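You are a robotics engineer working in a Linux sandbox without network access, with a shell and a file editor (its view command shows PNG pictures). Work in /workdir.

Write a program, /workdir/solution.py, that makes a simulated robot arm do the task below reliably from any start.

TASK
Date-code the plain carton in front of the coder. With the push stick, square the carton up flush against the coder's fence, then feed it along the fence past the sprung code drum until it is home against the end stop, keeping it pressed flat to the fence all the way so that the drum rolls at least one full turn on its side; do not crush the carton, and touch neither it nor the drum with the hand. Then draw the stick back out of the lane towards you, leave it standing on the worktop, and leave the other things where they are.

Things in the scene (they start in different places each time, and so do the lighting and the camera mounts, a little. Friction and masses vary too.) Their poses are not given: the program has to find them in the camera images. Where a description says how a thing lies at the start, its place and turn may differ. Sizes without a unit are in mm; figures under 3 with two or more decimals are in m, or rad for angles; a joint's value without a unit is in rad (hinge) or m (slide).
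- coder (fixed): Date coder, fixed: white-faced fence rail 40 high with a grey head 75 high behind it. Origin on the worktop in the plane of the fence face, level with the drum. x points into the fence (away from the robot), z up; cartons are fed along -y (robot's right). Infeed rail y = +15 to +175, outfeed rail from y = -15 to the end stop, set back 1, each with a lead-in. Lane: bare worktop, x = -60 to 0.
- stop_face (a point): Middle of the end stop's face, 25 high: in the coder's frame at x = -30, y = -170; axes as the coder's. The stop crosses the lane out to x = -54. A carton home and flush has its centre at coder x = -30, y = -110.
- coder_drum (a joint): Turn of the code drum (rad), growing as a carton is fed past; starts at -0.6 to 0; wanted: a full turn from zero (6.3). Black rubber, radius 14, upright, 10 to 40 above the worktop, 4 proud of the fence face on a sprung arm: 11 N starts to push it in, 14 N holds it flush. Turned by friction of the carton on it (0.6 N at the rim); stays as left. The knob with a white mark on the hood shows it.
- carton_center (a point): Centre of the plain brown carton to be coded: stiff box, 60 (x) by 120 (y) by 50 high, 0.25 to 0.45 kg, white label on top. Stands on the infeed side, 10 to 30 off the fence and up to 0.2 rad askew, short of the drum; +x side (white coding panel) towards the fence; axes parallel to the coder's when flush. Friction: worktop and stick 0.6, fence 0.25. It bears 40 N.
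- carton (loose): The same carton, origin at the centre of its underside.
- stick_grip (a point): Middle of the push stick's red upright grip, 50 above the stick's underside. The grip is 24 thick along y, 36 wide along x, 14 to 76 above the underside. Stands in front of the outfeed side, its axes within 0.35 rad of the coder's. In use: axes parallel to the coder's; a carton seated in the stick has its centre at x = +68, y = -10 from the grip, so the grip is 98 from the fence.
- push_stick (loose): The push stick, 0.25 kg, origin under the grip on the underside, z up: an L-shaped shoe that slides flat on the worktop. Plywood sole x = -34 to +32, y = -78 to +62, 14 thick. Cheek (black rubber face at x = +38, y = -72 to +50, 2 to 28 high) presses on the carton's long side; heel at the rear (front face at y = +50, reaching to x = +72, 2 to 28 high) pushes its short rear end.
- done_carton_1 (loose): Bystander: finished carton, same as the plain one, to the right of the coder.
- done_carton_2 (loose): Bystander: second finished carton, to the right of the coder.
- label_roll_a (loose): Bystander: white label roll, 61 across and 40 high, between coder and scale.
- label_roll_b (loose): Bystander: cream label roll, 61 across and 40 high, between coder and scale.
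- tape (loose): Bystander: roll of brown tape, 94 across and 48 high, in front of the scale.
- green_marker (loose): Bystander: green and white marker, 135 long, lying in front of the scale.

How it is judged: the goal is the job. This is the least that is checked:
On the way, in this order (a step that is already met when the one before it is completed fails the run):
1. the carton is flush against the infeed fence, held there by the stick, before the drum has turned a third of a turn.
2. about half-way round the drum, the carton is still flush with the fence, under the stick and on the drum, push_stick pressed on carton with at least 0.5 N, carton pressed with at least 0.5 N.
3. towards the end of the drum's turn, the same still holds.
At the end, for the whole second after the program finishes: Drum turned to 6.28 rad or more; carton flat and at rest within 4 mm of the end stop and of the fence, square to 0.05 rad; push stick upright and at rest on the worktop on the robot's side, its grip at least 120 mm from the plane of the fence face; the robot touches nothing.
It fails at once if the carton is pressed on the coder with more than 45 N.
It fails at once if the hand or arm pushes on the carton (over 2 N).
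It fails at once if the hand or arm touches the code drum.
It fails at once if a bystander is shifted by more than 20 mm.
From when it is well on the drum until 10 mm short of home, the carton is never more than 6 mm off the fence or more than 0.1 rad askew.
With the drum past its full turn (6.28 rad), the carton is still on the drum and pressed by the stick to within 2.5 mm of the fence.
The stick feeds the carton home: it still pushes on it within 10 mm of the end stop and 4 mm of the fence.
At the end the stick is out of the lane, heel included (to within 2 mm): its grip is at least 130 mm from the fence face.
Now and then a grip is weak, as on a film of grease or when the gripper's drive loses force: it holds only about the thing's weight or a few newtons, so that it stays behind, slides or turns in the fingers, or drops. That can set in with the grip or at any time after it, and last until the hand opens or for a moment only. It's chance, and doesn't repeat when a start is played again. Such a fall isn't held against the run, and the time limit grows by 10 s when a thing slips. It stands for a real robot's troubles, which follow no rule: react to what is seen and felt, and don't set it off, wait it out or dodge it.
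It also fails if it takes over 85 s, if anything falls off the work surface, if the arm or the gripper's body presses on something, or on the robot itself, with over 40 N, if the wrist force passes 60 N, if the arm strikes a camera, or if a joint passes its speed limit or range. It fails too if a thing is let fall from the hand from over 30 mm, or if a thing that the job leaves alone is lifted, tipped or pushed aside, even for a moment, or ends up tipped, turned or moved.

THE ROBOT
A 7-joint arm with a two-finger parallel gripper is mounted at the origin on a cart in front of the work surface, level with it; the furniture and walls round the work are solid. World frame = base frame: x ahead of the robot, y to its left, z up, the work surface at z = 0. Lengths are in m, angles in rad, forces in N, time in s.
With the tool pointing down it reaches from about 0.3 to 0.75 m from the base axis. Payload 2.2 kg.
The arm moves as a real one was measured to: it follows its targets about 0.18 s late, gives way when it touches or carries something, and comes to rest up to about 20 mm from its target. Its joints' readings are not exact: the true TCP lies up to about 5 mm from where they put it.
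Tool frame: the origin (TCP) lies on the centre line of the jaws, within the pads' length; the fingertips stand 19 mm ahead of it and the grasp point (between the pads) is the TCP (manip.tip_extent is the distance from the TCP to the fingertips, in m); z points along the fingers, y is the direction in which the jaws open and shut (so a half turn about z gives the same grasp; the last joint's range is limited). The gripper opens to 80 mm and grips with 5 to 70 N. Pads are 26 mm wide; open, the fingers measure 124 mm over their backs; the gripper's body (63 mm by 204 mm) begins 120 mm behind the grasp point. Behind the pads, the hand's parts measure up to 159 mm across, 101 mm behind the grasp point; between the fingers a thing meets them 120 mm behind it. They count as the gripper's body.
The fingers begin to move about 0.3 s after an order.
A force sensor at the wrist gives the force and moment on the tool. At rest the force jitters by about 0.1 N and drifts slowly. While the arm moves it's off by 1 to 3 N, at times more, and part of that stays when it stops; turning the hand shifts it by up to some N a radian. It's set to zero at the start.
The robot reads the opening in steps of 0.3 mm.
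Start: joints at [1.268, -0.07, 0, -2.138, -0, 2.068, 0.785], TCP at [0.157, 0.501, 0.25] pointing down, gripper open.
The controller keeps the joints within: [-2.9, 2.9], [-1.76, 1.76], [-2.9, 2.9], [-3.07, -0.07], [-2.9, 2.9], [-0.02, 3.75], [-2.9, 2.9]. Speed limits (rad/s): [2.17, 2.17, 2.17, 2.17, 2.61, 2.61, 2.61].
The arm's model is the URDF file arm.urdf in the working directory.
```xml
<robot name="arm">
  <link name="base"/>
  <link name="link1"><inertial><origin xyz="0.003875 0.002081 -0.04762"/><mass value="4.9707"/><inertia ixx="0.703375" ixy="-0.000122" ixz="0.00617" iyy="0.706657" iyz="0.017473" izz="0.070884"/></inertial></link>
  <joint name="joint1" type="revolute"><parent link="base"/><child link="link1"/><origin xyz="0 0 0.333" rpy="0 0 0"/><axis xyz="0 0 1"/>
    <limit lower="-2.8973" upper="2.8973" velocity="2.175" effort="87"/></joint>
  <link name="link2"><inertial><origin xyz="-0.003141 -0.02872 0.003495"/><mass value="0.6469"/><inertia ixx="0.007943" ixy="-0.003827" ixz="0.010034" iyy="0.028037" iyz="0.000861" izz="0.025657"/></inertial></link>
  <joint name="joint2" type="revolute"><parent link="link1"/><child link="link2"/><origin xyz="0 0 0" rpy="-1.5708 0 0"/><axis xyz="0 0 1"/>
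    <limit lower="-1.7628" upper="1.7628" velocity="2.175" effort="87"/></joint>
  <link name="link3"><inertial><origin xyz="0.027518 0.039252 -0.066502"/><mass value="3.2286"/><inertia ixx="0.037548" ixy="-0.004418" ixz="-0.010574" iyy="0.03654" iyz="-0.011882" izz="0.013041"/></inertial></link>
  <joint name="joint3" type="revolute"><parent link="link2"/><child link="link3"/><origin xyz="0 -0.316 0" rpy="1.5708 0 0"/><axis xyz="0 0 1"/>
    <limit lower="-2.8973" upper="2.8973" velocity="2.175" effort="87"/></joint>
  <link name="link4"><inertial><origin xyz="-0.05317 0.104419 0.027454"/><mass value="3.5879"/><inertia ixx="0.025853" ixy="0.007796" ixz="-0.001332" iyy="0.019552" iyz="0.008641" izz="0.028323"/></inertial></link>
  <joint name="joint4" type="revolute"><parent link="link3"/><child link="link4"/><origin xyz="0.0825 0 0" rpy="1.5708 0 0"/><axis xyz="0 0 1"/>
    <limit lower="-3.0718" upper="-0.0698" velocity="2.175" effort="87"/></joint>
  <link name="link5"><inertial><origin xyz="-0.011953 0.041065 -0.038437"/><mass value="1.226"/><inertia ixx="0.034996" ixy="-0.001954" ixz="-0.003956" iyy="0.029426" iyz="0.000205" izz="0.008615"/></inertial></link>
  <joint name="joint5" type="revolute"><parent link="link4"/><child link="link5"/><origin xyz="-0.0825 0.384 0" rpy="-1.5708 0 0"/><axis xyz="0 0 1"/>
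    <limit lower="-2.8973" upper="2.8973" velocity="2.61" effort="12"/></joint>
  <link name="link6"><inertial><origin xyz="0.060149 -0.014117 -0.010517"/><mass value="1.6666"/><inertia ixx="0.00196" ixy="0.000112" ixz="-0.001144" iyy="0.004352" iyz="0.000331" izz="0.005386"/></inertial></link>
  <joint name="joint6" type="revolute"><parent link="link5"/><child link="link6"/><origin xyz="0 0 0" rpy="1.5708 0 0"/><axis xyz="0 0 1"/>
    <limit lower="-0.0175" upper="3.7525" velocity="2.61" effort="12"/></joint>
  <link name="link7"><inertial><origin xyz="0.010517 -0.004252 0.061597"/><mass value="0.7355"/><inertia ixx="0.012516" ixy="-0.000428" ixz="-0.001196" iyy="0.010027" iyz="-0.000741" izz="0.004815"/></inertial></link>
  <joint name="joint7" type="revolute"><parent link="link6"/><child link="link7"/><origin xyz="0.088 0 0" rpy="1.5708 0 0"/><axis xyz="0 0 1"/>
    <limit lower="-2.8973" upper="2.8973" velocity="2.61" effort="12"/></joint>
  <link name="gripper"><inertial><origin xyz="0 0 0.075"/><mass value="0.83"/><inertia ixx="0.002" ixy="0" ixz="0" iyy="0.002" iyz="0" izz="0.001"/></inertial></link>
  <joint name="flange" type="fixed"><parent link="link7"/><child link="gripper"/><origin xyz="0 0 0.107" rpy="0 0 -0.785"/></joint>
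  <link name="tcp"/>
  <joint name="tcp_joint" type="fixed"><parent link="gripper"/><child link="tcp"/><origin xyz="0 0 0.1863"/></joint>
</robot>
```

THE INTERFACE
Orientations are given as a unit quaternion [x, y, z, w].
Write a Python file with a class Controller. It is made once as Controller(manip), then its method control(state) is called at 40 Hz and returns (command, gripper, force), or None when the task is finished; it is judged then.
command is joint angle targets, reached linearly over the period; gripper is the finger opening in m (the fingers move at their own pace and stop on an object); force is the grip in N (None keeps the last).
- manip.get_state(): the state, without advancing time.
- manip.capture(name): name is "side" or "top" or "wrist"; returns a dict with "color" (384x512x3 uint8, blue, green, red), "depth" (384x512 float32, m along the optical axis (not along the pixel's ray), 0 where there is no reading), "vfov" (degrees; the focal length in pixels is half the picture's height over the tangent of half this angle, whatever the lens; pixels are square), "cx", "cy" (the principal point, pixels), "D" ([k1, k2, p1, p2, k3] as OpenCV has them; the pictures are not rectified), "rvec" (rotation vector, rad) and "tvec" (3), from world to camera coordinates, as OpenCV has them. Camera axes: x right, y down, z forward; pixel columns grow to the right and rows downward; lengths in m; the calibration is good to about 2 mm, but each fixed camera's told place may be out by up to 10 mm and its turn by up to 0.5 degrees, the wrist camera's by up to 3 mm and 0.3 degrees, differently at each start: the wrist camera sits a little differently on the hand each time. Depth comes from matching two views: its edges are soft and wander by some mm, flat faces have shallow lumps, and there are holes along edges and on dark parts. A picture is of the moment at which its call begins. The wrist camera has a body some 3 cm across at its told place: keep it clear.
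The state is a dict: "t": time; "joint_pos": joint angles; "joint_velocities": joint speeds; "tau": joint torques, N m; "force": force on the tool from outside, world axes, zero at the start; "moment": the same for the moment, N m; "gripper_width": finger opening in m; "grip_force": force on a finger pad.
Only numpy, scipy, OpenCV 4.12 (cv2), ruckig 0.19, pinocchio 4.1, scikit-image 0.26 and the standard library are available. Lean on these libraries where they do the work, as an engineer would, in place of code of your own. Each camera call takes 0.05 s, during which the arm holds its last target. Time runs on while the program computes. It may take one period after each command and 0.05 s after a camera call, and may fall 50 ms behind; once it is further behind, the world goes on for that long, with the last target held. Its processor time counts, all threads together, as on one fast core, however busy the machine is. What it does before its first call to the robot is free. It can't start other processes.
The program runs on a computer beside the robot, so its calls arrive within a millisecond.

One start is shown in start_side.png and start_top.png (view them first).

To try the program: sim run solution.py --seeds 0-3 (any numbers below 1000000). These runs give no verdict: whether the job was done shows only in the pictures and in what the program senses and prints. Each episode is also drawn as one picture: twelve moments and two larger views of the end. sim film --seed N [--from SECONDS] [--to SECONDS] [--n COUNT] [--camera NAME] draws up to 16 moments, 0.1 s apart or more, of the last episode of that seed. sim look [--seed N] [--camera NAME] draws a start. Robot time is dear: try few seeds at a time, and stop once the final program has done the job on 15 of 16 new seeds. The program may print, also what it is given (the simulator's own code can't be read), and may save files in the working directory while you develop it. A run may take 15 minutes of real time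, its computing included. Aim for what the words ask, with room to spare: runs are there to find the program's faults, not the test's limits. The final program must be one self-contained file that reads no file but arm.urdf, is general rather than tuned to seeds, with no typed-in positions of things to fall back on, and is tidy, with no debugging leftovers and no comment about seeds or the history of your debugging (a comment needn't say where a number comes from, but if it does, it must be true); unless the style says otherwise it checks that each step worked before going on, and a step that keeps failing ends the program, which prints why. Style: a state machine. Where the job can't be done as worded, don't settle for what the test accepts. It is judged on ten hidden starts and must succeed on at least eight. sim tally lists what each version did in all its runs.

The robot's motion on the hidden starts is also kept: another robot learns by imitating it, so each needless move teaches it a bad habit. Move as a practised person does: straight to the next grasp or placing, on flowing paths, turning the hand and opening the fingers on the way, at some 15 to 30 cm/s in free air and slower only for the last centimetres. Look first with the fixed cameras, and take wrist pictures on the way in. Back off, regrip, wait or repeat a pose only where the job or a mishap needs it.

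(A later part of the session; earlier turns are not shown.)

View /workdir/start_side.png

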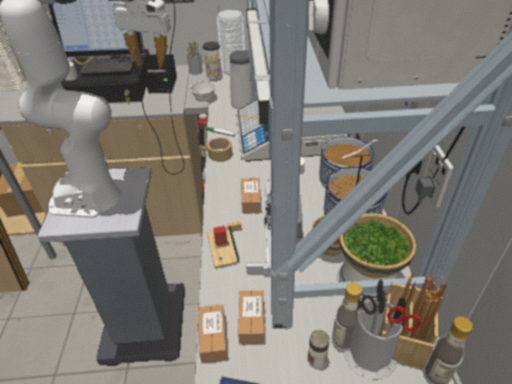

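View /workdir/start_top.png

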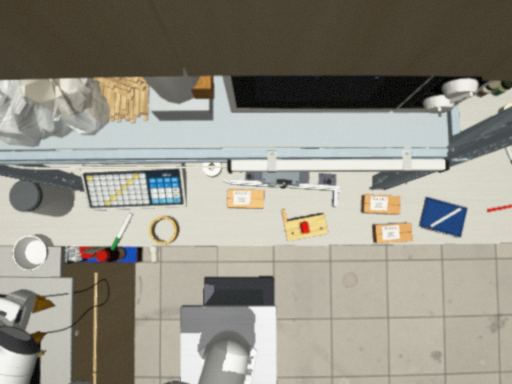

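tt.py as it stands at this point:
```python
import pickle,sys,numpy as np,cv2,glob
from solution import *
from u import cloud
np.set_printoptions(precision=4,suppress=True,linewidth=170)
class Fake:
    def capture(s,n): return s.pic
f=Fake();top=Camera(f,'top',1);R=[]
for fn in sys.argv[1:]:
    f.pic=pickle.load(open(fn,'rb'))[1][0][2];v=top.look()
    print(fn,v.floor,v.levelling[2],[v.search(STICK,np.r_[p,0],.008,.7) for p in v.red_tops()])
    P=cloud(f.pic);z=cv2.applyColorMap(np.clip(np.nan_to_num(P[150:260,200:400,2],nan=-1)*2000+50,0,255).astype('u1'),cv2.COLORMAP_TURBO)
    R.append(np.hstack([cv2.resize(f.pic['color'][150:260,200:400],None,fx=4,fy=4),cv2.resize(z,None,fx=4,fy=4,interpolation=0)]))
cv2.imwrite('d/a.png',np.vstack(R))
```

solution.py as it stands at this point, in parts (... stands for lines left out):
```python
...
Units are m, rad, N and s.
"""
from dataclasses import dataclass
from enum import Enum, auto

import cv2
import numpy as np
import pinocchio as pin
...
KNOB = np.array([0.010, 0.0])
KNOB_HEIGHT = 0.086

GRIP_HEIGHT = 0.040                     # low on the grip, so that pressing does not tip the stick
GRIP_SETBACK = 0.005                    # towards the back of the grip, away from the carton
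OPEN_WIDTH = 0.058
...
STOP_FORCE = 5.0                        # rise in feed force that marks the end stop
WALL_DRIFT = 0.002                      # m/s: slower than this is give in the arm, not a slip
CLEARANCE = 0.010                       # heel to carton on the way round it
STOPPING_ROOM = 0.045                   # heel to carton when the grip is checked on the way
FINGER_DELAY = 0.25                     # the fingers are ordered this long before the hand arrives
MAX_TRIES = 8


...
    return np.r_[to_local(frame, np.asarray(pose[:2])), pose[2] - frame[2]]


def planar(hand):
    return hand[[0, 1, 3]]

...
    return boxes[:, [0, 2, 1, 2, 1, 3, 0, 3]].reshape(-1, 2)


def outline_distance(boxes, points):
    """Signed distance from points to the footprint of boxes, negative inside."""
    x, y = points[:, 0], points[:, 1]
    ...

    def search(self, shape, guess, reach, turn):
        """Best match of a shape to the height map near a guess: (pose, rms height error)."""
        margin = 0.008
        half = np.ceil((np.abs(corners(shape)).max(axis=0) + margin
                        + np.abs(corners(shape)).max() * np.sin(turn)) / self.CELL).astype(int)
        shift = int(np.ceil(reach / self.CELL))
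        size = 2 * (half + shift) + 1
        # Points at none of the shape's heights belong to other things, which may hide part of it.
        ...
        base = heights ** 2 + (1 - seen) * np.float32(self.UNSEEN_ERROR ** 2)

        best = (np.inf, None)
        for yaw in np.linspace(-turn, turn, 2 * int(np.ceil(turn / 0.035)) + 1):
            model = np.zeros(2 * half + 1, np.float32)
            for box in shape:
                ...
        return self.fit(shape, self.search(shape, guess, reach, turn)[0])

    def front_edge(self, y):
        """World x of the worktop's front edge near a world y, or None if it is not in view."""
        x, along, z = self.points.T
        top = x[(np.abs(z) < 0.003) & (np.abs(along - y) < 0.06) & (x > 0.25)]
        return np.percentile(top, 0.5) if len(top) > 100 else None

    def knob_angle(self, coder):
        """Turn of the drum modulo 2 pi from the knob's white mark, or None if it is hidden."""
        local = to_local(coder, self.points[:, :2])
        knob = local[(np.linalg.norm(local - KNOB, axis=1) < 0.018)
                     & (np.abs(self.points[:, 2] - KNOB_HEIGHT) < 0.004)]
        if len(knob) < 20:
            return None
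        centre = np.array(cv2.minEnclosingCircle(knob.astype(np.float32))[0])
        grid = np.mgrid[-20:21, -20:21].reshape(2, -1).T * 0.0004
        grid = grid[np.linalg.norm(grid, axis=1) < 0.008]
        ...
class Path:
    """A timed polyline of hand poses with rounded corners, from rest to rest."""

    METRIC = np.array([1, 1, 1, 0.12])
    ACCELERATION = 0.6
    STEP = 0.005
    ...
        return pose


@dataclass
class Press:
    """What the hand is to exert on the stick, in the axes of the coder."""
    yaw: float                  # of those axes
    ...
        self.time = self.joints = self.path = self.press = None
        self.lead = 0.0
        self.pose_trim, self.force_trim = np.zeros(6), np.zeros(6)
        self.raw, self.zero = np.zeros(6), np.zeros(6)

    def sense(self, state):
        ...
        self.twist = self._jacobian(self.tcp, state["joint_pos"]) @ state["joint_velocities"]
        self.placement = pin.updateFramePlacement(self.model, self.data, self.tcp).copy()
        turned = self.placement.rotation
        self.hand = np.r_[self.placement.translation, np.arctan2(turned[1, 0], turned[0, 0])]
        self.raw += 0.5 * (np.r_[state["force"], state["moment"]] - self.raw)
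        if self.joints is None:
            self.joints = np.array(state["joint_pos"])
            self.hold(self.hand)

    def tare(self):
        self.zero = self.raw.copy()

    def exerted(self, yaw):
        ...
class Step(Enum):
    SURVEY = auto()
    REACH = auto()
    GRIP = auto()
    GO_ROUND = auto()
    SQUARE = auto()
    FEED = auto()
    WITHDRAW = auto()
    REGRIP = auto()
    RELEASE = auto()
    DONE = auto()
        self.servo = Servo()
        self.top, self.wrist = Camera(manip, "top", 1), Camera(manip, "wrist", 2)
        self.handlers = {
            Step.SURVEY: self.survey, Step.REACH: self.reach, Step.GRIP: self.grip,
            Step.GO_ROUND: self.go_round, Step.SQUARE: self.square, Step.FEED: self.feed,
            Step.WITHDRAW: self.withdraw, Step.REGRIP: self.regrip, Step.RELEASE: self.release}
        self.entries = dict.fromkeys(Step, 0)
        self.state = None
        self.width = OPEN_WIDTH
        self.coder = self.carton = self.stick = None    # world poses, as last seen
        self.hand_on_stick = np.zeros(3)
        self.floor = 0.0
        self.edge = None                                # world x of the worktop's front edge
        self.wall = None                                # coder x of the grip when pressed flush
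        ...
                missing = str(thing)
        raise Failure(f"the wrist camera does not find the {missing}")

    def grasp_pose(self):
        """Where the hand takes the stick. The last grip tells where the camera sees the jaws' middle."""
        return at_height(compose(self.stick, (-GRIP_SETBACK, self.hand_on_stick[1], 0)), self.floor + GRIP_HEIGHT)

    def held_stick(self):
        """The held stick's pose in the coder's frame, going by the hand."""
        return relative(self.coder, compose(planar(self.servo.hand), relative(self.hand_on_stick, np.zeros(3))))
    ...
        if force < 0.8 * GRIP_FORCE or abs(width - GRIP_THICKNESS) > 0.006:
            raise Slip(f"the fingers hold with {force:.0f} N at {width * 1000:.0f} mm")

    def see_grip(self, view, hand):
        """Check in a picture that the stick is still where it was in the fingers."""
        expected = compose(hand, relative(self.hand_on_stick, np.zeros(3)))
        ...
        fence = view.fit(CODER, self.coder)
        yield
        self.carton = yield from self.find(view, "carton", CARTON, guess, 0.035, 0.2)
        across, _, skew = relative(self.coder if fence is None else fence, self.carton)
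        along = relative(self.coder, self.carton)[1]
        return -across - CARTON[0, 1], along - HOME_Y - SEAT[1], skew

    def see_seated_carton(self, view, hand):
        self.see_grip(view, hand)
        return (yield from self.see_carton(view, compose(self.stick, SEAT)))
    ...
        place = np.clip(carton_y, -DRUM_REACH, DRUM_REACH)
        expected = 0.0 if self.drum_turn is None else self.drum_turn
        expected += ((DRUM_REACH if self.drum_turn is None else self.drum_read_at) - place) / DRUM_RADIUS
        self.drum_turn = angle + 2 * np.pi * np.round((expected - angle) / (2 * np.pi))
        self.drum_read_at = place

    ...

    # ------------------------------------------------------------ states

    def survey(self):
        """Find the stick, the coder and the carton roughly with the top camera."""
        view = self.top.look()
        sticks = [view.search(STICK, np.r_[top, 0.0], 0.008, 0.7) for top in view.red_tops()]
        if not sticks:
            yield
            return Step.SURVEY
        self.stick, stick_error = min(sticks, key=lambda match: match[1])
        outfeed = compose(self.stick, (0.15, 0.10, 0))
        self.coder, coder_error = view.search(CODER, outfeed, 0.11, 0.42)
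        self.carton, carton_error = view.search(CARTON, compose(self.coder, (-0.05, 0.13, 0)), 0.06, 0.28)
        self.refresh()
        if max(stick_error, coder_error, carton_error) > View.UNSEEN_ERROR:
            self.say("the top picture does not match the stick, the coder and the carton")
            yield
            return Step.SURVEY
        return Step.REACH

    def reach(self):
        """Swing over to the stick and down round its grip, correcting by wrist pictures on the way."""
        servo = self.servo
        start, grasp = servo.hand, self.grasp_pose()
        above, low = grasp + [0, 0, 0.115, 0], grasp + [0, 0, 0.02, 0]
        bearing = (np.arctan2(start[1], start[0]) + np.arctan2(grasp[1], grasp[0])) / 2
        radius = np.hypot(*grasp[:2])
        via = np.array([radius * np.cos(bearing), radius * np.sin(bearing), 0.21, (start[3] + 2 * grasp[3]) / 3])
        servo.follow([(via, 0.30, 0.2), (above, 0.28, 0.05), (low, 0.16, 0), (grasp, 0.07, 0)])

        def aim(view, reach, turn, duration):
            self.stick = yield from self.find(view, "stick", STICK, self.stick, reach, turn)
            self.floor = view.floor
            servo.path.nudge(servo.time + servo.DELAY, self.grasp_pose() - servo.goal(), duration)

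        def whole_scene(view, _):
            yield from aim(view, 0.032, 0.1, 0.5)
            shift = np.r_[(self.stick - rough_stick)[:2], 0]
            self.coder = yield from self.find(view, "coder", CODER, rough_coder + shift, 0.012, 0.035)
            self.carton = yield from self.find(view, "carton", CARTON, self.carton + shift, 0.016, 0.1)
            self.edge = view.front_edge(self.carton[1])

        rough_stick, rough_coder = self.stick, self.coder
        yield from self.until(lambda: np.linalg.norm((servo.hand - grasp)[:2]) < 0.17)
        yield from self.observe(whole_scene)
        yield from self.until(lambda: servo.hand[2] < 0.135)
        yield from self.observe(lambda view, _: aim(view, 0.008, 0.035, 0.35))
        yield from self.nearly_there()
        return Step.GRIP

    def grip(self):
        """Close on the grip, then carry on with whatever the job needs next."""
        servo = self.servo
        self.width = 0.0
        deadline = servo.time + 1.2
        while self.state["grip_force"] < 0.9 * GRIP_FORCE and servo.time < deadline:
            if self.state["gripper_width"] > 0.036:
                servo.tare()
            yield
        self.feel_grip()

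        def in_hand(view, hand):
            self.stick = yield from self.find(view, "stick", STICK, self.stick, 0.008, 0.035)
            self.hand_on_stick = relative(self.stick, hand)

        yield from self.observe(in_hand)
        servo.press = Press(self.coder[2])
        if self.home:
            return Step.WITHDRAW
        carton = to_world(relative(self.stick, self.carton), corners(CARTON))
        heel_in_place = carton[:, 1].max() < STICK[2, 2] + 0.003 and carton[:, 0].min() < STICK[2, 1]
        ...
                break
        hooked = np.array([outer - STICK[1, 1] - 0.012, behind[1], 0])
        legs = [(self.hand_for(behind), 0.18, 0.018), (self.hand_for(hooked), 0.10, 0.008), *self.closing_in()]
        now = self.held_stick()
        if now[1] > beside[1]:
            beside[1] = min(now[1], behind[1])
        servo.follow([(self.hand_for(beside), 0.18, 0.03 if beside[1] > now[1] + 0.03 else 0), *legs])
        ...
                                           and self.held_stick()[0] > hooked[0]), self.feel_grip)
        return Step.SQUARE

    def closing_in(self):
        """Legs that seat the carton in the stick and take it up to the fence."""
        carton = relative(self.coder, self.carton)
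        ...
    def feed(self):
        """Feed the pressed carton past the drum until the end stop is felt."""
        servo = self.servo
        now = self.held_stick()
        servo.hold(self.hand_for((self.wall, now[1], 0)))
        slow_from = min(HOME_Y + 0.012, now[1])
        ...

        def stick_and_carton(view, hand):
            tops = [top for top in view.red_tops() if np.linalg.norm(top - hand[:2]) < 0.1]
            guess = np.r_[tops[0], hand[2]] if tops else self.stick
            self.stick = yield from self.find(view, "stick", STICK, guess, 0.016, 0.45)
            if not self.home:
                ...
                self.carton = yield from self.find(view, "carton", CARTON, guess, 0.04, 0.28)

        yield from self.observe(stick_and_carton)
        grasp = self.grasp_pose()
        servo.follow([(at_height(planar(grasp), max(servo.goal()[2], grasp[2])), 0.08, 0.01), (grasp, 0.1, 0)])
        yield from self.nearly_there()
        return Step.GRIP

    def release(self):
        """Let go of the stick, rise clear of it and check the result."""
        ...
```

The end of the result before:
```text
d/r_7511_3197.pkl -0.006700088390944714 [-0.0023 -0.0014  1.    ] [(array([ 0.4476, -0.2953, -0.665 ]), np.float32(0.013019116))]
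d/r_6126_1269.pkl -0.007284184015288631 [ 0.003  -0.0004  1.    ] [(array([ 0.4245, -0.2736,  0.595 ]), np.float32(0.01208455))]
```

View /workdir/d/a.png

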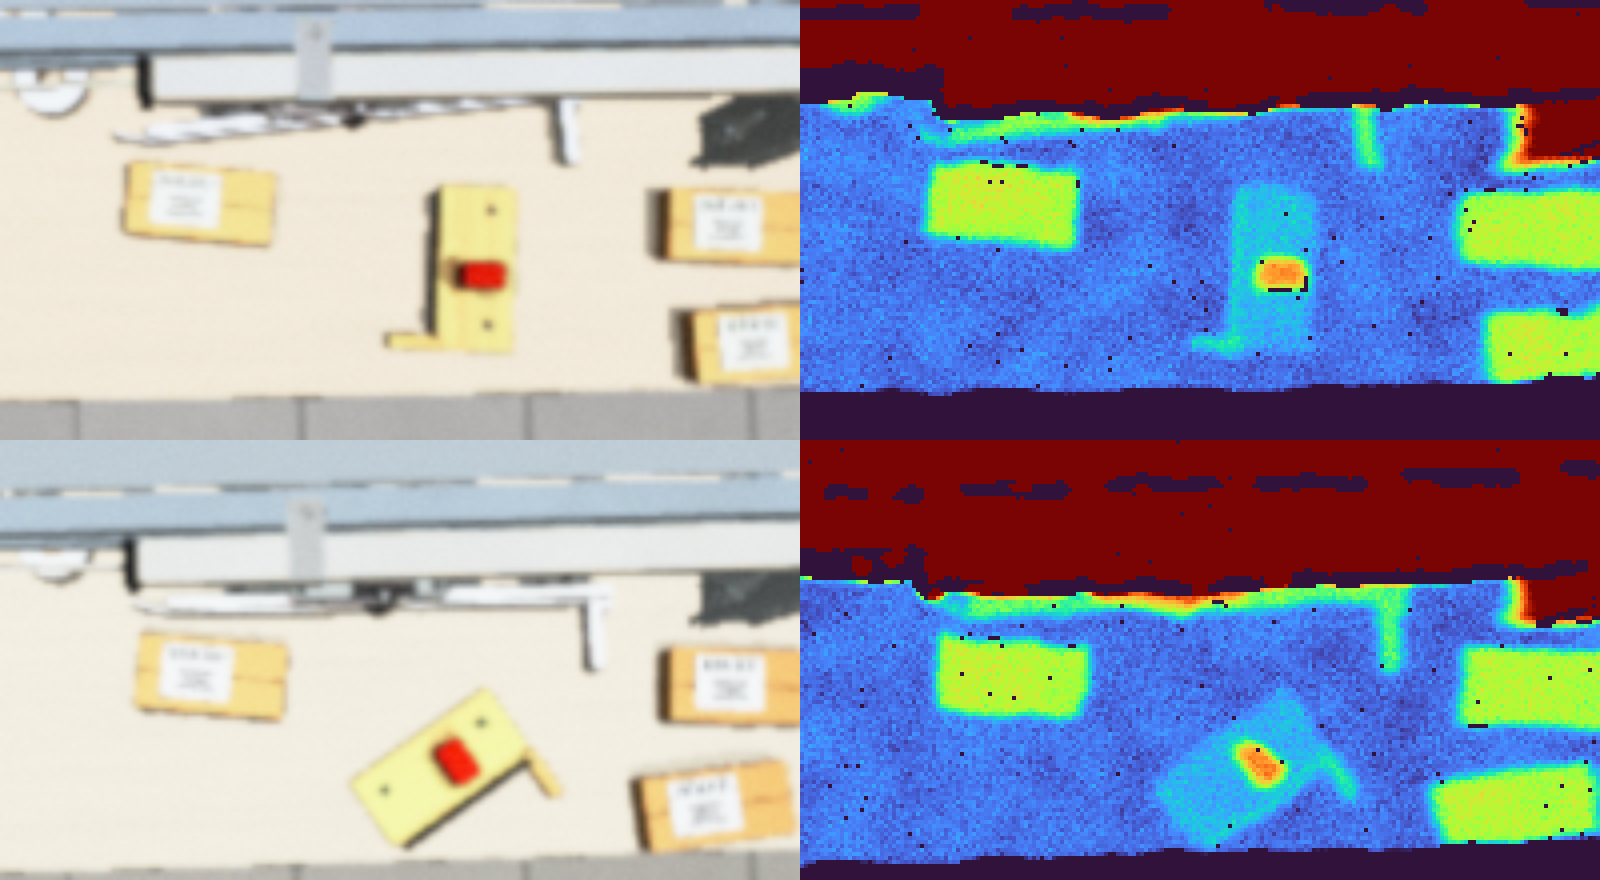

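```bash
cd /workdir; for s in $(seq 6 41); do sim look --seed $s --camera top | tail -1; done > d/looks.txt; head -3 d/looks.txt; python3 - <<'E'
import cv2,re,numpy as np
I=[]
for i,l in enumerate(open('d/looks.txt')):
    im=cv2.imread(re.search(r'/\S+png',l).group());k=im.shape[1]/512
    im=cv2.resize(im[int(150*k):int(260*k),int(140*k):int(430*k)],(508,192));cv2.putText(im,str(i+6),(3,18),0,.6,(0,0,255),2);I.append(im)
cv2.imwrite('d/a.png',np.vstack([np.hstack(I[i:i+4]) for i in range(0,36,4)]))
E
```

View /workdir/d/a.png

```text
picture: /workdir/pics/look_1.png
picture: /workdir/pics/look_2.png
picture: /workdir/pics/look_3.png
```

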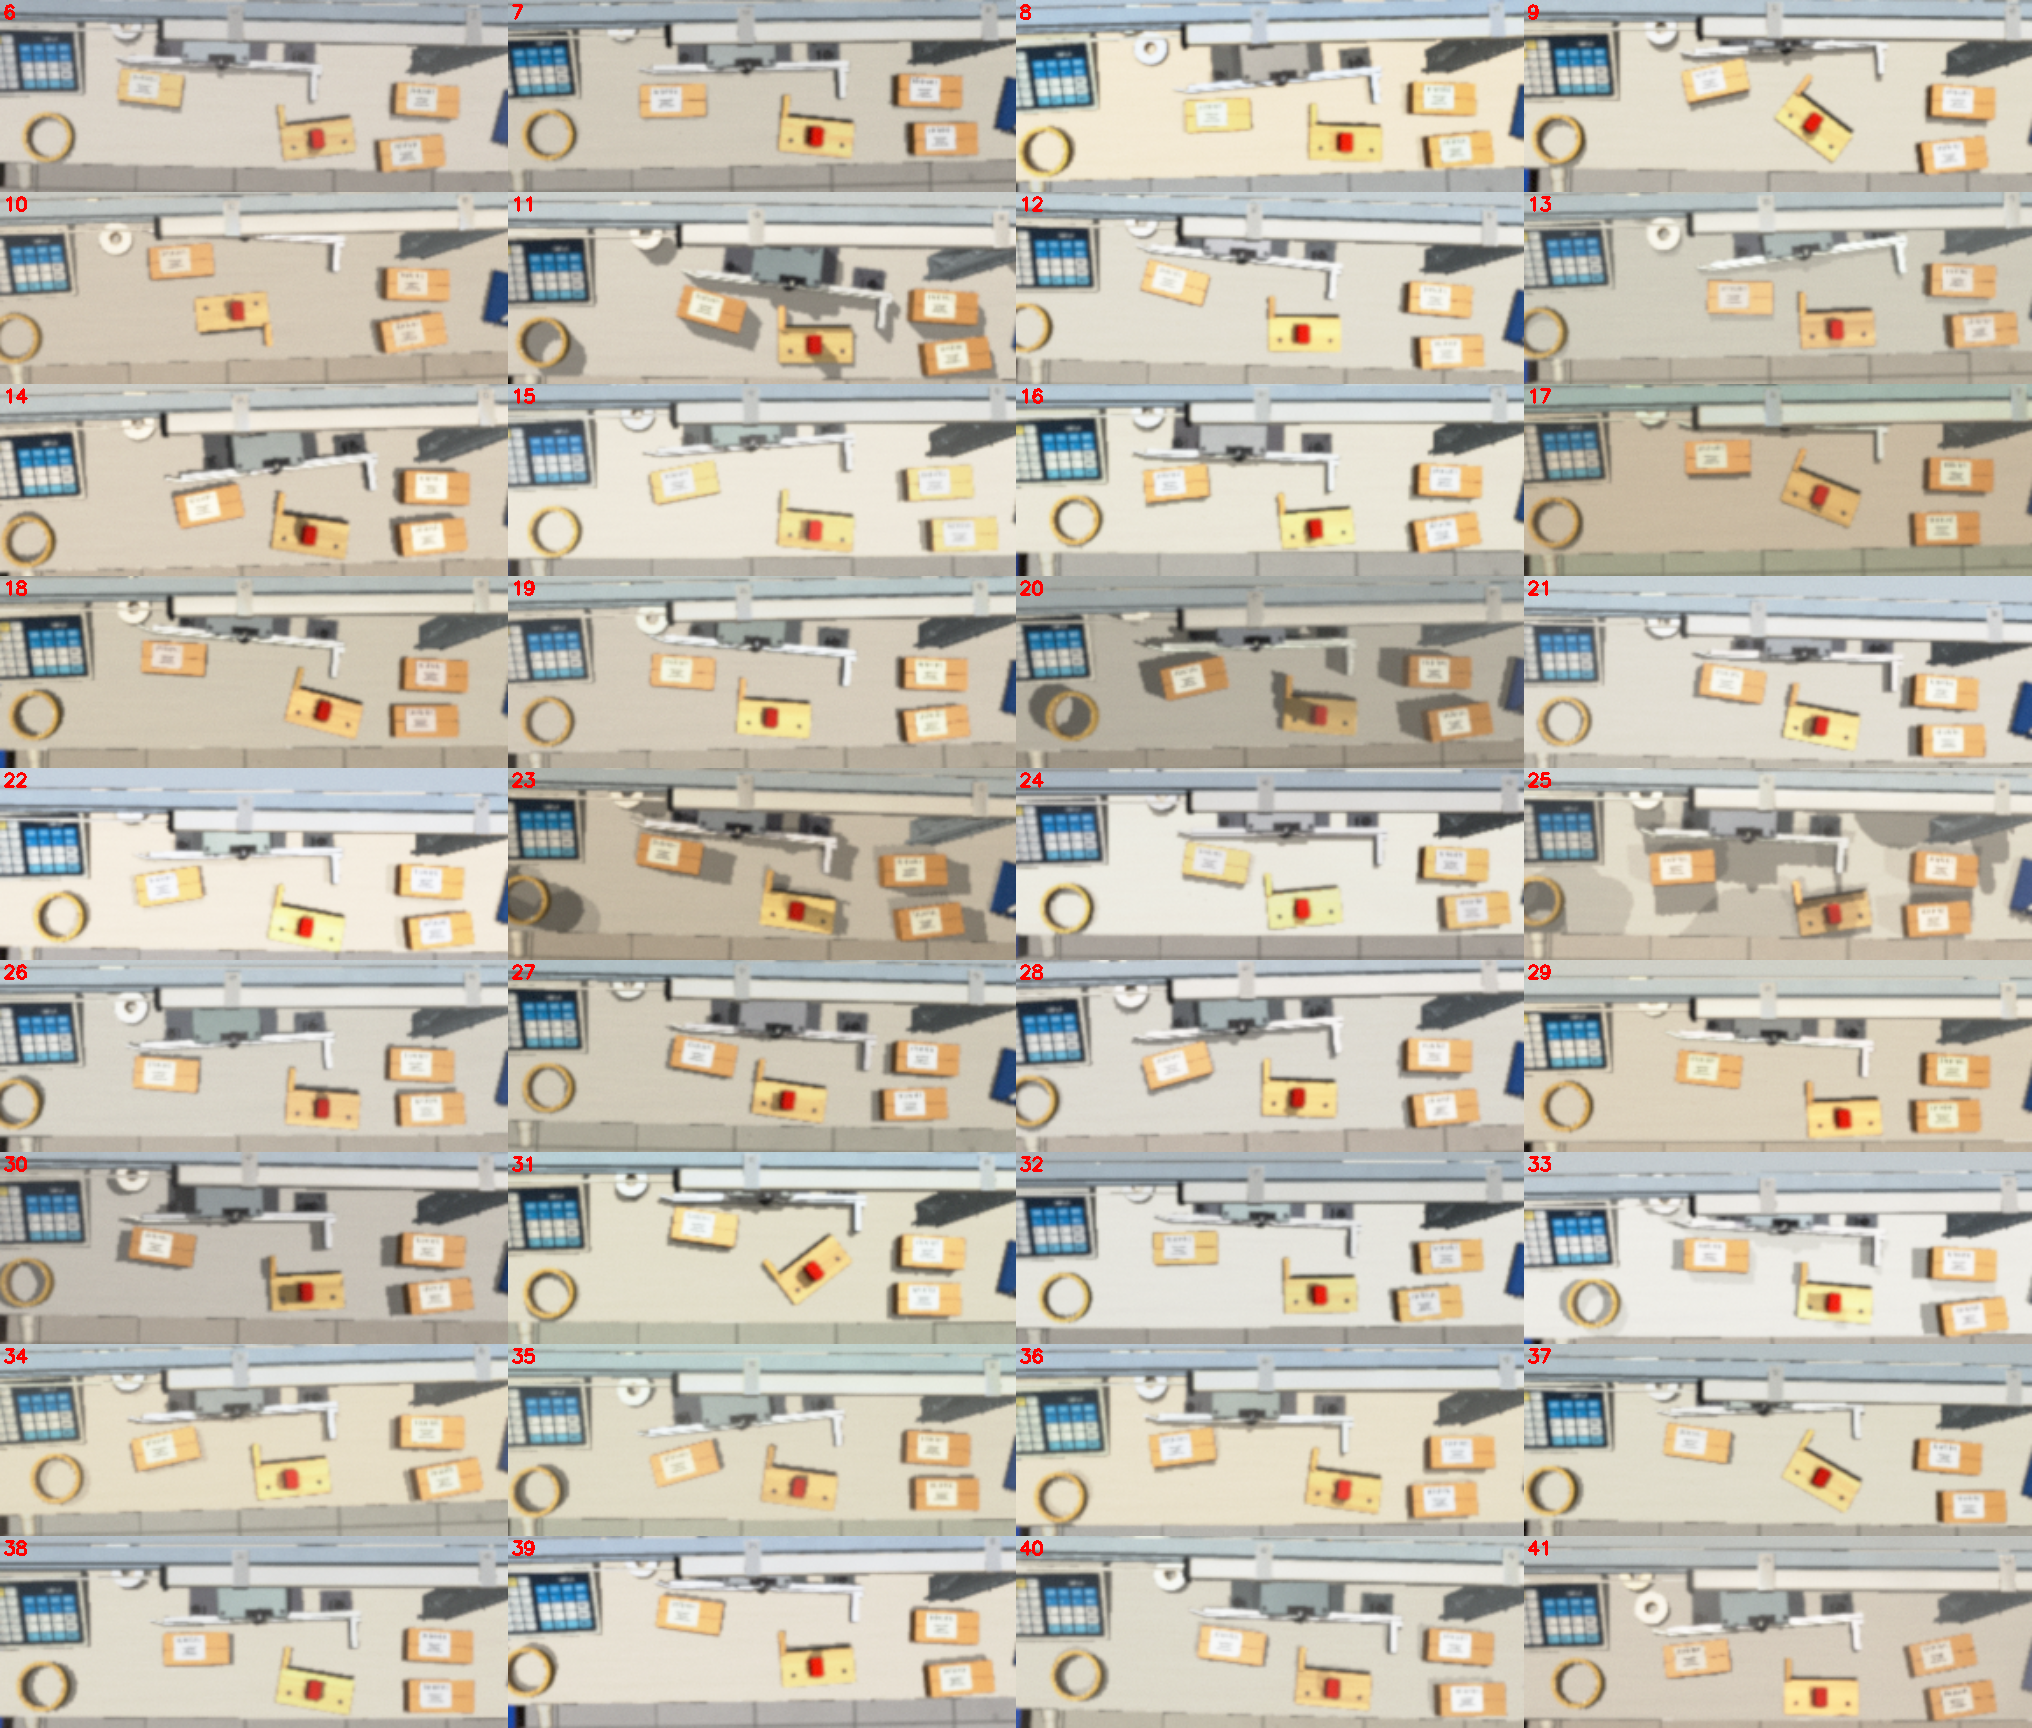

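```bash
cd /workdir; python3 - <<'E'
s=open('/workdir/solution.py').read()
def rep(a,b):
    global s
    assert s.count(a)==1,(s.count(a),a)
    s=s.replace(a,b)
def between(a,b,new):
    global s
    i=s.index(a);j=s.index(b,i);s=s[:i]+new+s[j:]
rep("from enum import Enum, auto\n","from enum import Enum, auto\nfrom itertools import product\n")
rep("MAX_TRIES = 8","HOVER_HEIGHT = 0.155                    # fingertips well above the grip, wrist below the shelf\nWRIST_RANGE = 2.76                      # of the last joint, leaving room for corrections\nYAW_LENGTH = 0.13                       # m of travel that a turn of one rad counts as\nMAX_TRIES = 8")
rep("METRIC = np.array([1, 1, 1, 0.12])","METRIC = np.array([1, 1, 1, YAW_LENGTH])")
rep('''def outline_distance(''','''def last_joint(x, y, yaw):
    """Angle of the last joint with the hand at a planar pose and the elbow upright."""
    return np.arctan2(y, x) - yaw + np.pi / 4


def outline_distance(''')
between("        margin = 0.008\n","        shift = int(","""        radius = np.linalg.norm(corners(shape), axis=1).max()
        extent = np.minimum(np.abs(corners(shape)).max(axis=0) + radius * turn, radius)
        half = np.ceil(extent / self.CELL).astype(int) + 2
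""")
rep("2 * int(np.ceil(turn / 0.035)) + 1","2 * int(np.ceil(turn / min(2 * self.CELL / radius, 0.07))) + 1")
rep('''        return np.percentile(top, 0.5) if len(top) > 100 else None
''','''        return np.percentile(top, 0.5)

    def clutter(self, known):
        """Where things stand on the worktop, apart from the known (shape, pose) pairs."""
        x, y, z = self.points.T
        points = self.points[(z > 0.02) & (z < 0.12) & (x > 0.3) & (np.hypot(x, y) < 0.85), :2]
        for shape, pose in known:
            points = points[outline_distance(shape, to_local(pose, points)) > 0.012]
        return points
''')
rep("near a world y, or None if it is not in view.","near a world y.")
rep('''@dataclass
class Press:''','''class Worktop:
    """Free room on the worktop, in the coder's frame, for planning slides of the stick."""

    CELL = 0.002
    CORNER, SIZE = np.array([-0.35, -0.40]), (200, 375)
    WANTED_ROOM = 0.014

    def __init__(self, coder, carton, clutter, edge):
        self.coder, self.edge = coder, edge
        free = np.ones(self.SIZE, np.uint8)
        free[self._cells(to_local(coder, clutter))] = 0
        for box, pose in [(CARTON[0], relative(coder, carton)), *((box, np.zeros(3)) for box in CODER)]:
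            polygon = (to_world(pose, corners(box[None])) - self.CORNER) / self.CELL
            cv2.fillConvexPoly(free, np.rint(polygon[:, ::-1]).astype(np.int32), 0)
        self.room = cv2.distanceTransform(free, cv2.DIST_L2, 5) * self.CELL
        ends = corners(STICK[:3]).reshape(-1, 4, 2)
        self.outline = np.linspace(ends, np.roll(ends, 1, axis=1), 6, endpoint=False).reshape(-1, 2)

    def _cells(self, points):
        cells = np.clip(np.rint((points - self.CORNER) / self.CELL).astype(int), 0, np.array(self.SIZE) - 1)
        return cells[..., 0], cells[..., 1]

    def _cost(self, route, hand_turn):
        """Length of a route, plus penalties for coming near things, the edge or the wrist's limit."""
        route = np.array(route)
        poses = np.linspace(route[:-1], route[1:], 14).reshape(-1, 3)
        c, s = np.cos(poses[:, 2:]), np.sin(poses[:, 2:])
        x, y = self.outline.T
        swept = np.stack([c * x - s * y, s * x + c * y], axis=-1) + poses[:, None, :2]
        room = self.room[self._cells(swept)].min()
        x, y = to_world(self.coder, poses[:, :2]).T
        wrist = np.abs(last_joint(x, y, self.coder[2] + poses[:, 2] + hand_turn)).max()
        length = np.linalg.norm(np.diff(route, axis=0) * [1, 1, YAW_LENGTH], axis=1).sum()
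        return (length + 0.01 * len(route) + 50 * max(self.WANTED_ROOM - room, 0)
                + 20 * max(self.edge + EDGE_MARGIN - x.min(), 0) + 20 * max(wrist - WRIST_RANGE - 0.06, 0))

    def route(self, start, goal, hand_turn):
        """Poses between start and goal: none if the straight slide is clear, else a place to turn at."""
        detours = [[]]
        if abs(goal[2] - start[2]) > 0.4:
            for x, y in product((-0.12, -0.145, -0.17), (-0.10, -0.07, -0.04, -0.01)):
                places = [np.array([x, y, yaw]) for yaw in np.linspace(start[2], goal[2], 4)]
                detours += [[place] for place in places] + [places[::3]]
        return min(detours, key=lambda detour: self._cost([start, *detour, goal], hand_turn))


@dataclass
class Press:''')
rep("STOPPING_ROOM =","EDGE_MARGIN = 0.010                     # grip to the worktop's front edge\nSTOPPING_ROOM =")
rep('''        self.hand = np.r_[self.placement.translation, np.arctan2(turned[1, 0], turned[0, 0])]
''','''        x, y, z = self.placement.translation
        rough_yaw = last_joint(x, y, 0) - state["joint_pos"][6]
        self.hand = np.array([x, y, z, nearest_turn(np.arctan2(turned[1, 0], turned[0, 0]), rough_yaw)])
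''')
rep('''def planar(hand):''','''def nearest_turn(angle, target):
    """The angle, with whole turns added to bring it nearest to a target."""
    return angle + 2 * np.pi * np.round((target - angle) / (2 * np.pi))


def planar(hand):''')
rep("angle + 2 * np.pi * np.round((expected - angle) / (2 * np.pi))","nearest_turn(angle, expected)")
rep('''        if self.joints is None:
''','''        self.steady += 0.15 * (self.raw - self.steady)
        if self.joints is None:
''')
rep("self.raw, self.zero = np.zeros(6), np.zeros(6)","self.wrench, self.steady, self.zero = np.zeros((3, 6))")
rep("self.zero = self.raw.copy()","self.zero = self.steady.copy()")
s=s.replace("self.raw","self.wrench")
rep("    GRIP = auto()\n    GO_ROUND","    DESCEND = auto()\n    GRIP = auto()\n    TURN_ROUND = auto()\n    GO_ROUND")
between("            Step.SURVEY: self.survey","        self.entries =",'''            Step.SURVEY: self.survey, Step.REACH: self.reach, Step.DESCEND: self.descend,
            Step.GRIP: self.grip, Step.TURN_ROUND: self.turn_round, Step.GO_ROUND: self.go_round,
            Step.SQUARE: self.square, Step.FEED: self.feed, Step.WITHDRAW: self.withdraw,
            Step.REGRIP: self.regrip, Step.RELEASE: self.release}
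''')
rep('''        self.hand_on_stick = np.zeros(3)
''','''        self.clutter = None                             # world points of the other things
        self.hand_turn = 0.0                            # pi while the stick is taken back to front
        self.hand_on_stick = np.zeros(3)
        self.jaw_offset = 0.0                           # hand y at which the camera sees a held grip
''')
between("    def grasp_pose(self)","    def held_stick",'''    def choose_grasp(self):
        """Take the stick with the wrist camera over its cheek, unless the last joint cannot reach that."""
        x, y, yaw = self.stick
        middle = last_joint(x, y, 0)
        self.hand_turn = 0.0 if abs(nearest_turn(yaw, middle) - middle) < WRIST_RANGE else np.pi
        self.stick = np.array([x, y, nearest_turn(yaw, middle - self.hand_turn)])

    def grasp_pose(self):
        jaws = compose(self.stick, (-GRIP_SETBACK, 0, self.hand_turn))
        return at_height(compose(jaws, (0, -self.jaw_offset, 0)), self.floor + GRIP_HEIGHT)

    def legs_from_above(self):
        grasp = self.grasp_pose()
        return [(at_height(planar(grasp), HOVER_HEIGHT), 0.25, 0.05),
                (grasp + [0, 0, 0.02, 0], 0.16, 0), (grasp, 0.07, 0)]

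    def slide_legs(self, goal, rounding):
        """Legs that slide the held stick to a pose in the coder's frame, clear of everything."""
        worktop = Worktop(self.coder, self.carton, self.clutter, self.edge)
        detour = worktop.route(self.held_stick(), goal, self.hand_turn)
        return [*((self.hand_for(pose), 0.18, 0.02) for pose in detour), (self.hand_for(goal), 0.18, rounding)]

''')
between("        across, _, skew","    def see_seated",'''        across, along, skew = relative(self.coder if fence is None else fence, self.carton)
        return -across - CARTON[0, 1], along - HOME_Y - SEAT[1], skew

''')
between("    def survey(self)","    def grip(self)",'''    def survey(self):
        """Find the stick, and the carton to its left, with the top camera. The shelf may hide the coder."""
        view = self.top.look()
        sticks = [view.search(STICK, np.r_[top, 0.0], 0.008, np.pi) for top in view.red_tops()]
        self.stick, error = min(sticks, key=lambda match: match[1], default=(None, np.inf))
        if error < MATCH_ERROR:
            infeed_side = np.r_[self.stick[:2] + [0.05, 0.22], 0.0]
            self.carton, error = view.search(CARTON, infeed_side, 0.19, 0.5)
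        self.refresh()
        if error >= MATCH_ERROR:
            self.say("the top picture does not show the stick and the carton")
            yield
            return Step.SURVEY
        self.clutter = view.clutter([(STICK, self.stick), (CARTON, self.carton)])
        self.edge = view.front_edge(self.carton[1])
        return Step.REACH

    def reach(self):
        """Swing over to the stick, passing the lane so that the wrist camera sees the coder and the carton."""
        servo = self.servo
        self.choose_grasp()
        start, grasp = servo.hand, self.grasp_pose()
        viewpoint = np.r_[self.carton[:2] + [-0.075, -0.09], HOVER_HEIGHT, np.clip(grasp[3], -0.4, 0.4)]
        bend = np.array([viewpoint[0] - 0.02, 0, 0, 0]) + (start + viewpoint) * [0, 0.5, 0, 0.5]
        bend[2] = HOVER_HEIGHT + 0.02
        servo.follow([(bend, 0.30, 0.2), (viewpoint, 0.28, 0.04), *self.legs_from_above()])
        yield from self.until(lambda: servo.hand[1] < viewpoint[1] + 0.045)
        servo.tare()

        def scene(view, _):
            carton = yield from self.find(view, "carton", CARTON, self.carton, 0.032, 0.14)
            self.coder = yield from self.find(view, "coder", CODER, compose(carton, (0.05, -0.13, 0)), 0.052, 0.24)
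            self.floor = view.floor
            return carton

        carton = yield from self.observe(scene)
        # What the top camera saw is out by the same amount as the carton was.
        shift = carton[:2] - self.carton[:2]
        self.carton, self.stick = carton, self.stick + np.r_[shift, 0]
        self.clutter, self.edge = self.clutter + shift, self.edge + shift[0]
        servo.path.nudge(servo.time + servo.DELAY, self.grasp_pose() - servo.goal(), 0.5)
        return Step.DESCEND

    def descend(self):
        """Come down round the grip, correcting by a wrist picture on the way."""
        servo = self.servo
        yield from self.until(lambda: servo.hand[2] < HOVER_HEIGHT - 0.015 and servo.twist[2] < 0)

        def stick(view, _):
            self.stick = yield from self.find(view, "stick", STICK, self.stick, 0.012, 0.14)
            self.floor = view.floor

        yield from self.observe(stick)
        servo.path.nudge(servo.time + servo.DELAY, self.grasp_pose() - servo.goal(), 0.4)
        yield from self.nearly_there()
        return Step.GRIP

''')
rep("GRIP_HEIGHT = 0.040","MATCH_ERROR = 0.017                     # rms height error up to which a thing counts as found\nGRIP_HEIGHT = 0.040")
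rep('''            if self.state["gripper_width"] > 0.036:
                servo.tare()''','''            # The sensor's zero shifts as the hand turns, so it is taken near the working turn only.
            if self.state["gripper_width"] > 0.036 and abs(servo.hand[3] - self.coder[2]) < 0.7:
                servo.tare()''')
rep('''            self.hand_on_stick = relative(self.stick, hand)
''','''            self.hand_on_stick = relative(self.stick, hand)
            self.jaw_offset = relative(hand, self.stick)[1]
''')
between("        if self.home:\n            return Step.WITHDRAW","    def closing_in",'''        if self.hand_turn:
            return Step.TURN_ROUND
        if self.home:
            return Step.WITHDRAW
        x, y, skew = relative(self.stick, self.carton) - SEAT
        return Step.SQUARE if abs(skew) < 0.35 and -0.01 < x < 0.03 and -0.04 < y < 0.004 else Step.GO_ROUND

    def turn_round(self):
        """Turn a stick taken back to front until it can be taken the right way."""
        now = self.held_stick()
        spot = np.array([PARK_X, -0.06, 0.0])
        spot[2] = min(last_joint(*compose(self.coder, spot)) - self.hand_turn + WRIST_RANGE - 0.1, 0)
        self.servo.follow(self.slide_legs(spot, 0))
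        yield from self.guarded(self.nearly_there(0), self.feel_grip)
        return Step.REGRIP

    def go_round(self):
        """Slide the stick along the front of the carton until its heel is behind it, and close in."""
        servo = self.servo
        carton = to_world(relative(self.coder, self.carton), corners(CARTON))
        front, rear, outer = carton[:, 1].min(), carton[:, 1].max(), carton[:, 0].min()
        # Turning the stick draws its heel in, which keeps the grip on the worktop where room is short.
        for yaw in np.arange(0, 0.26, 0.05):
            shoe = to_world((0, 0, yaw), corners(STICK))
            lane = outer - CLEARANCE - shoe[:, 0].max()
            beside = np.array([lane, front - STOPPING_ROOM - shoe[:, 1].max(), yaw])
            behind = np.array([lane, rear + CLEARANCE - STICK[2, 2], yaw])
            if min(compose(self.coder, pose)[0] for pose in (beside, behind)) > self.edge + EDGE_MARGIN:
                break
        hooked = np.array([outer - STICK[1, 1] - 0.012, behind[1], 0])
        now = self.held_stick()
        alongside = now[1] > beside[1] and abs(now[2] - yaw) < 0.4
        if alongside:
            beside[1] = min(now[1], behind[1])
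        servo.follow([*self.slide_legs(beside, 0.005 if alongside else 0.03), (self.hand_for(behind), 0.18, 0.018),
                      (self.hand_for(hooked), 0.10, 0.008), *self.closing_in()])

        def near(pose, distance):
            return lambda: np.linalg.norm((self.held_stick() - pose) * [1, 1, YAW_LENGTH]) < distance

        def watch():
            yield from self.until(near(beside, 0.018))
            self.see_grip(*(yield from self.look()))
            yield from self.until(near(behind, 0.018))
            yield from self.until(lambda: self.held_stick()[0] > hooked[0] - 0.005)

        yield from self.guarded(watch(), self.sliding)
        return Step.SQUARE

''')
rep("        now = self.held_stick()\n        spot","        spot")
rep("self.nearly_there(0), self.feel_grip)\n        return Step.REGRIP","self.nearly_there(0), self.sliding)\n        return Step.REGRIP")
rep('''    def see_grip(''','''    def sliding(self):
        """One period of sliding the stick over the free worktop."""
        self.feel_grip()
        if np.linalg.norm(self.felt()[:2]) > 20:
            raise Failure("the stick has run into something")

    def see_grip(''')
rep("np.r_[tops[0], hand[2]]","np.r_[tops[0], hand[2] - self.hand_turn]")
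between("        grasp = self.grasp_pose()\n        servo.follow([(at_height(planar(grasp), max","        yield from self.nearly_there()\n        return Step.GRIP\n\n    def release",'''        self.choose_grasp()
        here, grasp = servo.goal(), self.grasp_pose()
        if abs(grasp[3] - here[3]) > 0.7:
            servo.follow([(at_height(planar(here), HOVER_HEIGHT), 0.2, 0.05), *self.legs_from_above()])
            return Step.DESCEND
        servo.follow([(at_height(planar(grasp), max(here[2], grasp[2])), 0.08, 0.01), (grasp, 0.1, 0)])
''')
open('/workdir/solution.py','w').write(s)
E
cat > tt.py <<'E'
import pickle,sys,numpy as np,cv2,glob,time
cv2.setNumThreads(1)
from solution import *
np.set_printoptions(precision=3,suppress=True,linewidth=170)
class Fake:
    def capture(s,n): return s.pic
f=Fake();top=Camera(f,'top',1);wr=Camera(f,'wrist',2)
for fn in sys.argv[1:]:
    im=pickle.load(open(fn,'rb'))[1];f.pic=im[0][2];t=time.process_time();v=top.look()
    S=[v.search(STICK,np.r_[p,0],.008,np.pi) for p in v.red_tops()];k=v.search(CARTON,np.r_[S[0][0][:2]+[.05,.22],0],.19,.5);t=time.process_time()-t
    f.pic=im[1][2];w=wr.look();t1=time.process_time();K=w.locate(CARTON,k[0],.032,.14);t2=time.process_time()
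    C=None if K is None else w.locate(CODER,compose(K,(.05,-.13,0)),.052,.24)
    print(fn,S,k,v.front_edge(k[0][1]).round(3),round(t,2),K,C,round(t2-t1,3),round(time.process_time()-t2,3))
    if C is not None:
        t=time.process_time();W=Worktop(C,K,v.clutter([(STICK,S[0][0]),(CARTON,k[0])]),.35);r=W.route(relative(C,S[0][0]),np.array([-.165,-.04,0]),0);print('  ',relative(C,S[0][0]),r,time.process_time()-t)
E
OMP_NUM_THREADS=1 OPENBLAS_NUM_THREADS=1 python3 tt.py d/r_*
```

```text
d/r_5326_1756.pkl [(array([ 0.405, -0.325,  0.07 ]), np.float32(0.009873886))] (array([ 0.455, -0.053,  0.062]), np.float32(0.011778515)) 0.351 0.14 [ 0.466 -0.055  0.065] [ 0.533 -0.175  0.104] 0.009 0.032
   [-0.142 -0.136 -0.034] [] 0.0031775609999999954
d/r_5327_1746.pkl [(array([ 0.405, -0.325,  0.07 ]), np.float32(0.009873886))] (array([ 0.455, -0.053,  0.062]), np.float32(0.011778515)) 0.351 0.11 [ 0.466 -0.055  0.061] [ 0.533 -0.175  0.104] 0.008 0.034
   [-0.142 -0.136 -0.035] [] 0.003148501999999942
d/r_5403_1864.pkl [(array([ 0.41 , -0.306,  0.   ]), np.float32(0.0094054565))] (array([ 0.484, -0.058, -0.125]), np.float32(0.010968351)) 0.361 0.11 [ 0.482 -0.06  -0.125] [ 0.54  -0.186  0.013] 0.009 0.033
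   [-0.132 -0.119 -0.013] [] 0.002999401000000068
d/r_5433_1634.pkl [(array([ 0.407, -0.249, -0.209]), np.float32(0.010394145))] (array([ 0.513, -0.017,  0.   ]), np.float32(0.010375357)) 0.36 0.11 [ 0.512 -0.02  -0.027] [ 0.543 -0.162 -0.119] 0.009 0.032
   [-0.125 -0.102 -0.09 ] [] 0.0032113309999999284
d/r_5461_1368.pkl [(array([ 0.396, -0.272, -0.14 ]), np.float32(0.010803051))] (array([ 0.506,  0.   , -0.25 ]), np.float32(0.01094706)) 0.356 0.11 [ 0.51   0.003 -0.277] [ 0.546 -0.136 -0.105] 0.009 0.031
   [-0.135 -0.151 -0.034] [] 0.0031159310000001827
d/r_6126_1269.pkl [(array([ 0.424, -0.274, -2.653]), np.float32(0.009907886))] (array([ 0.502, -0.078, -0.125]), np.float32(0.011331841)) 0.356 0.11 [ 0.507 -0.08  -0.116] None 0.009 0.032
d/r_7511_3197.pkl [(array([ 0.444, -0.295,  1.536]), np.float32(0.009134344))] (array([ 0.51 , -0.067, -0.125]), np.float32(0.011055691)) 0.353 0.11 [ 0.515 -0.067 -0.118] [ 0.581 -0.198  0.083] 0.009 0.03
   [-0.145 -0.085  1.453] [] 0.009478134000000082
```

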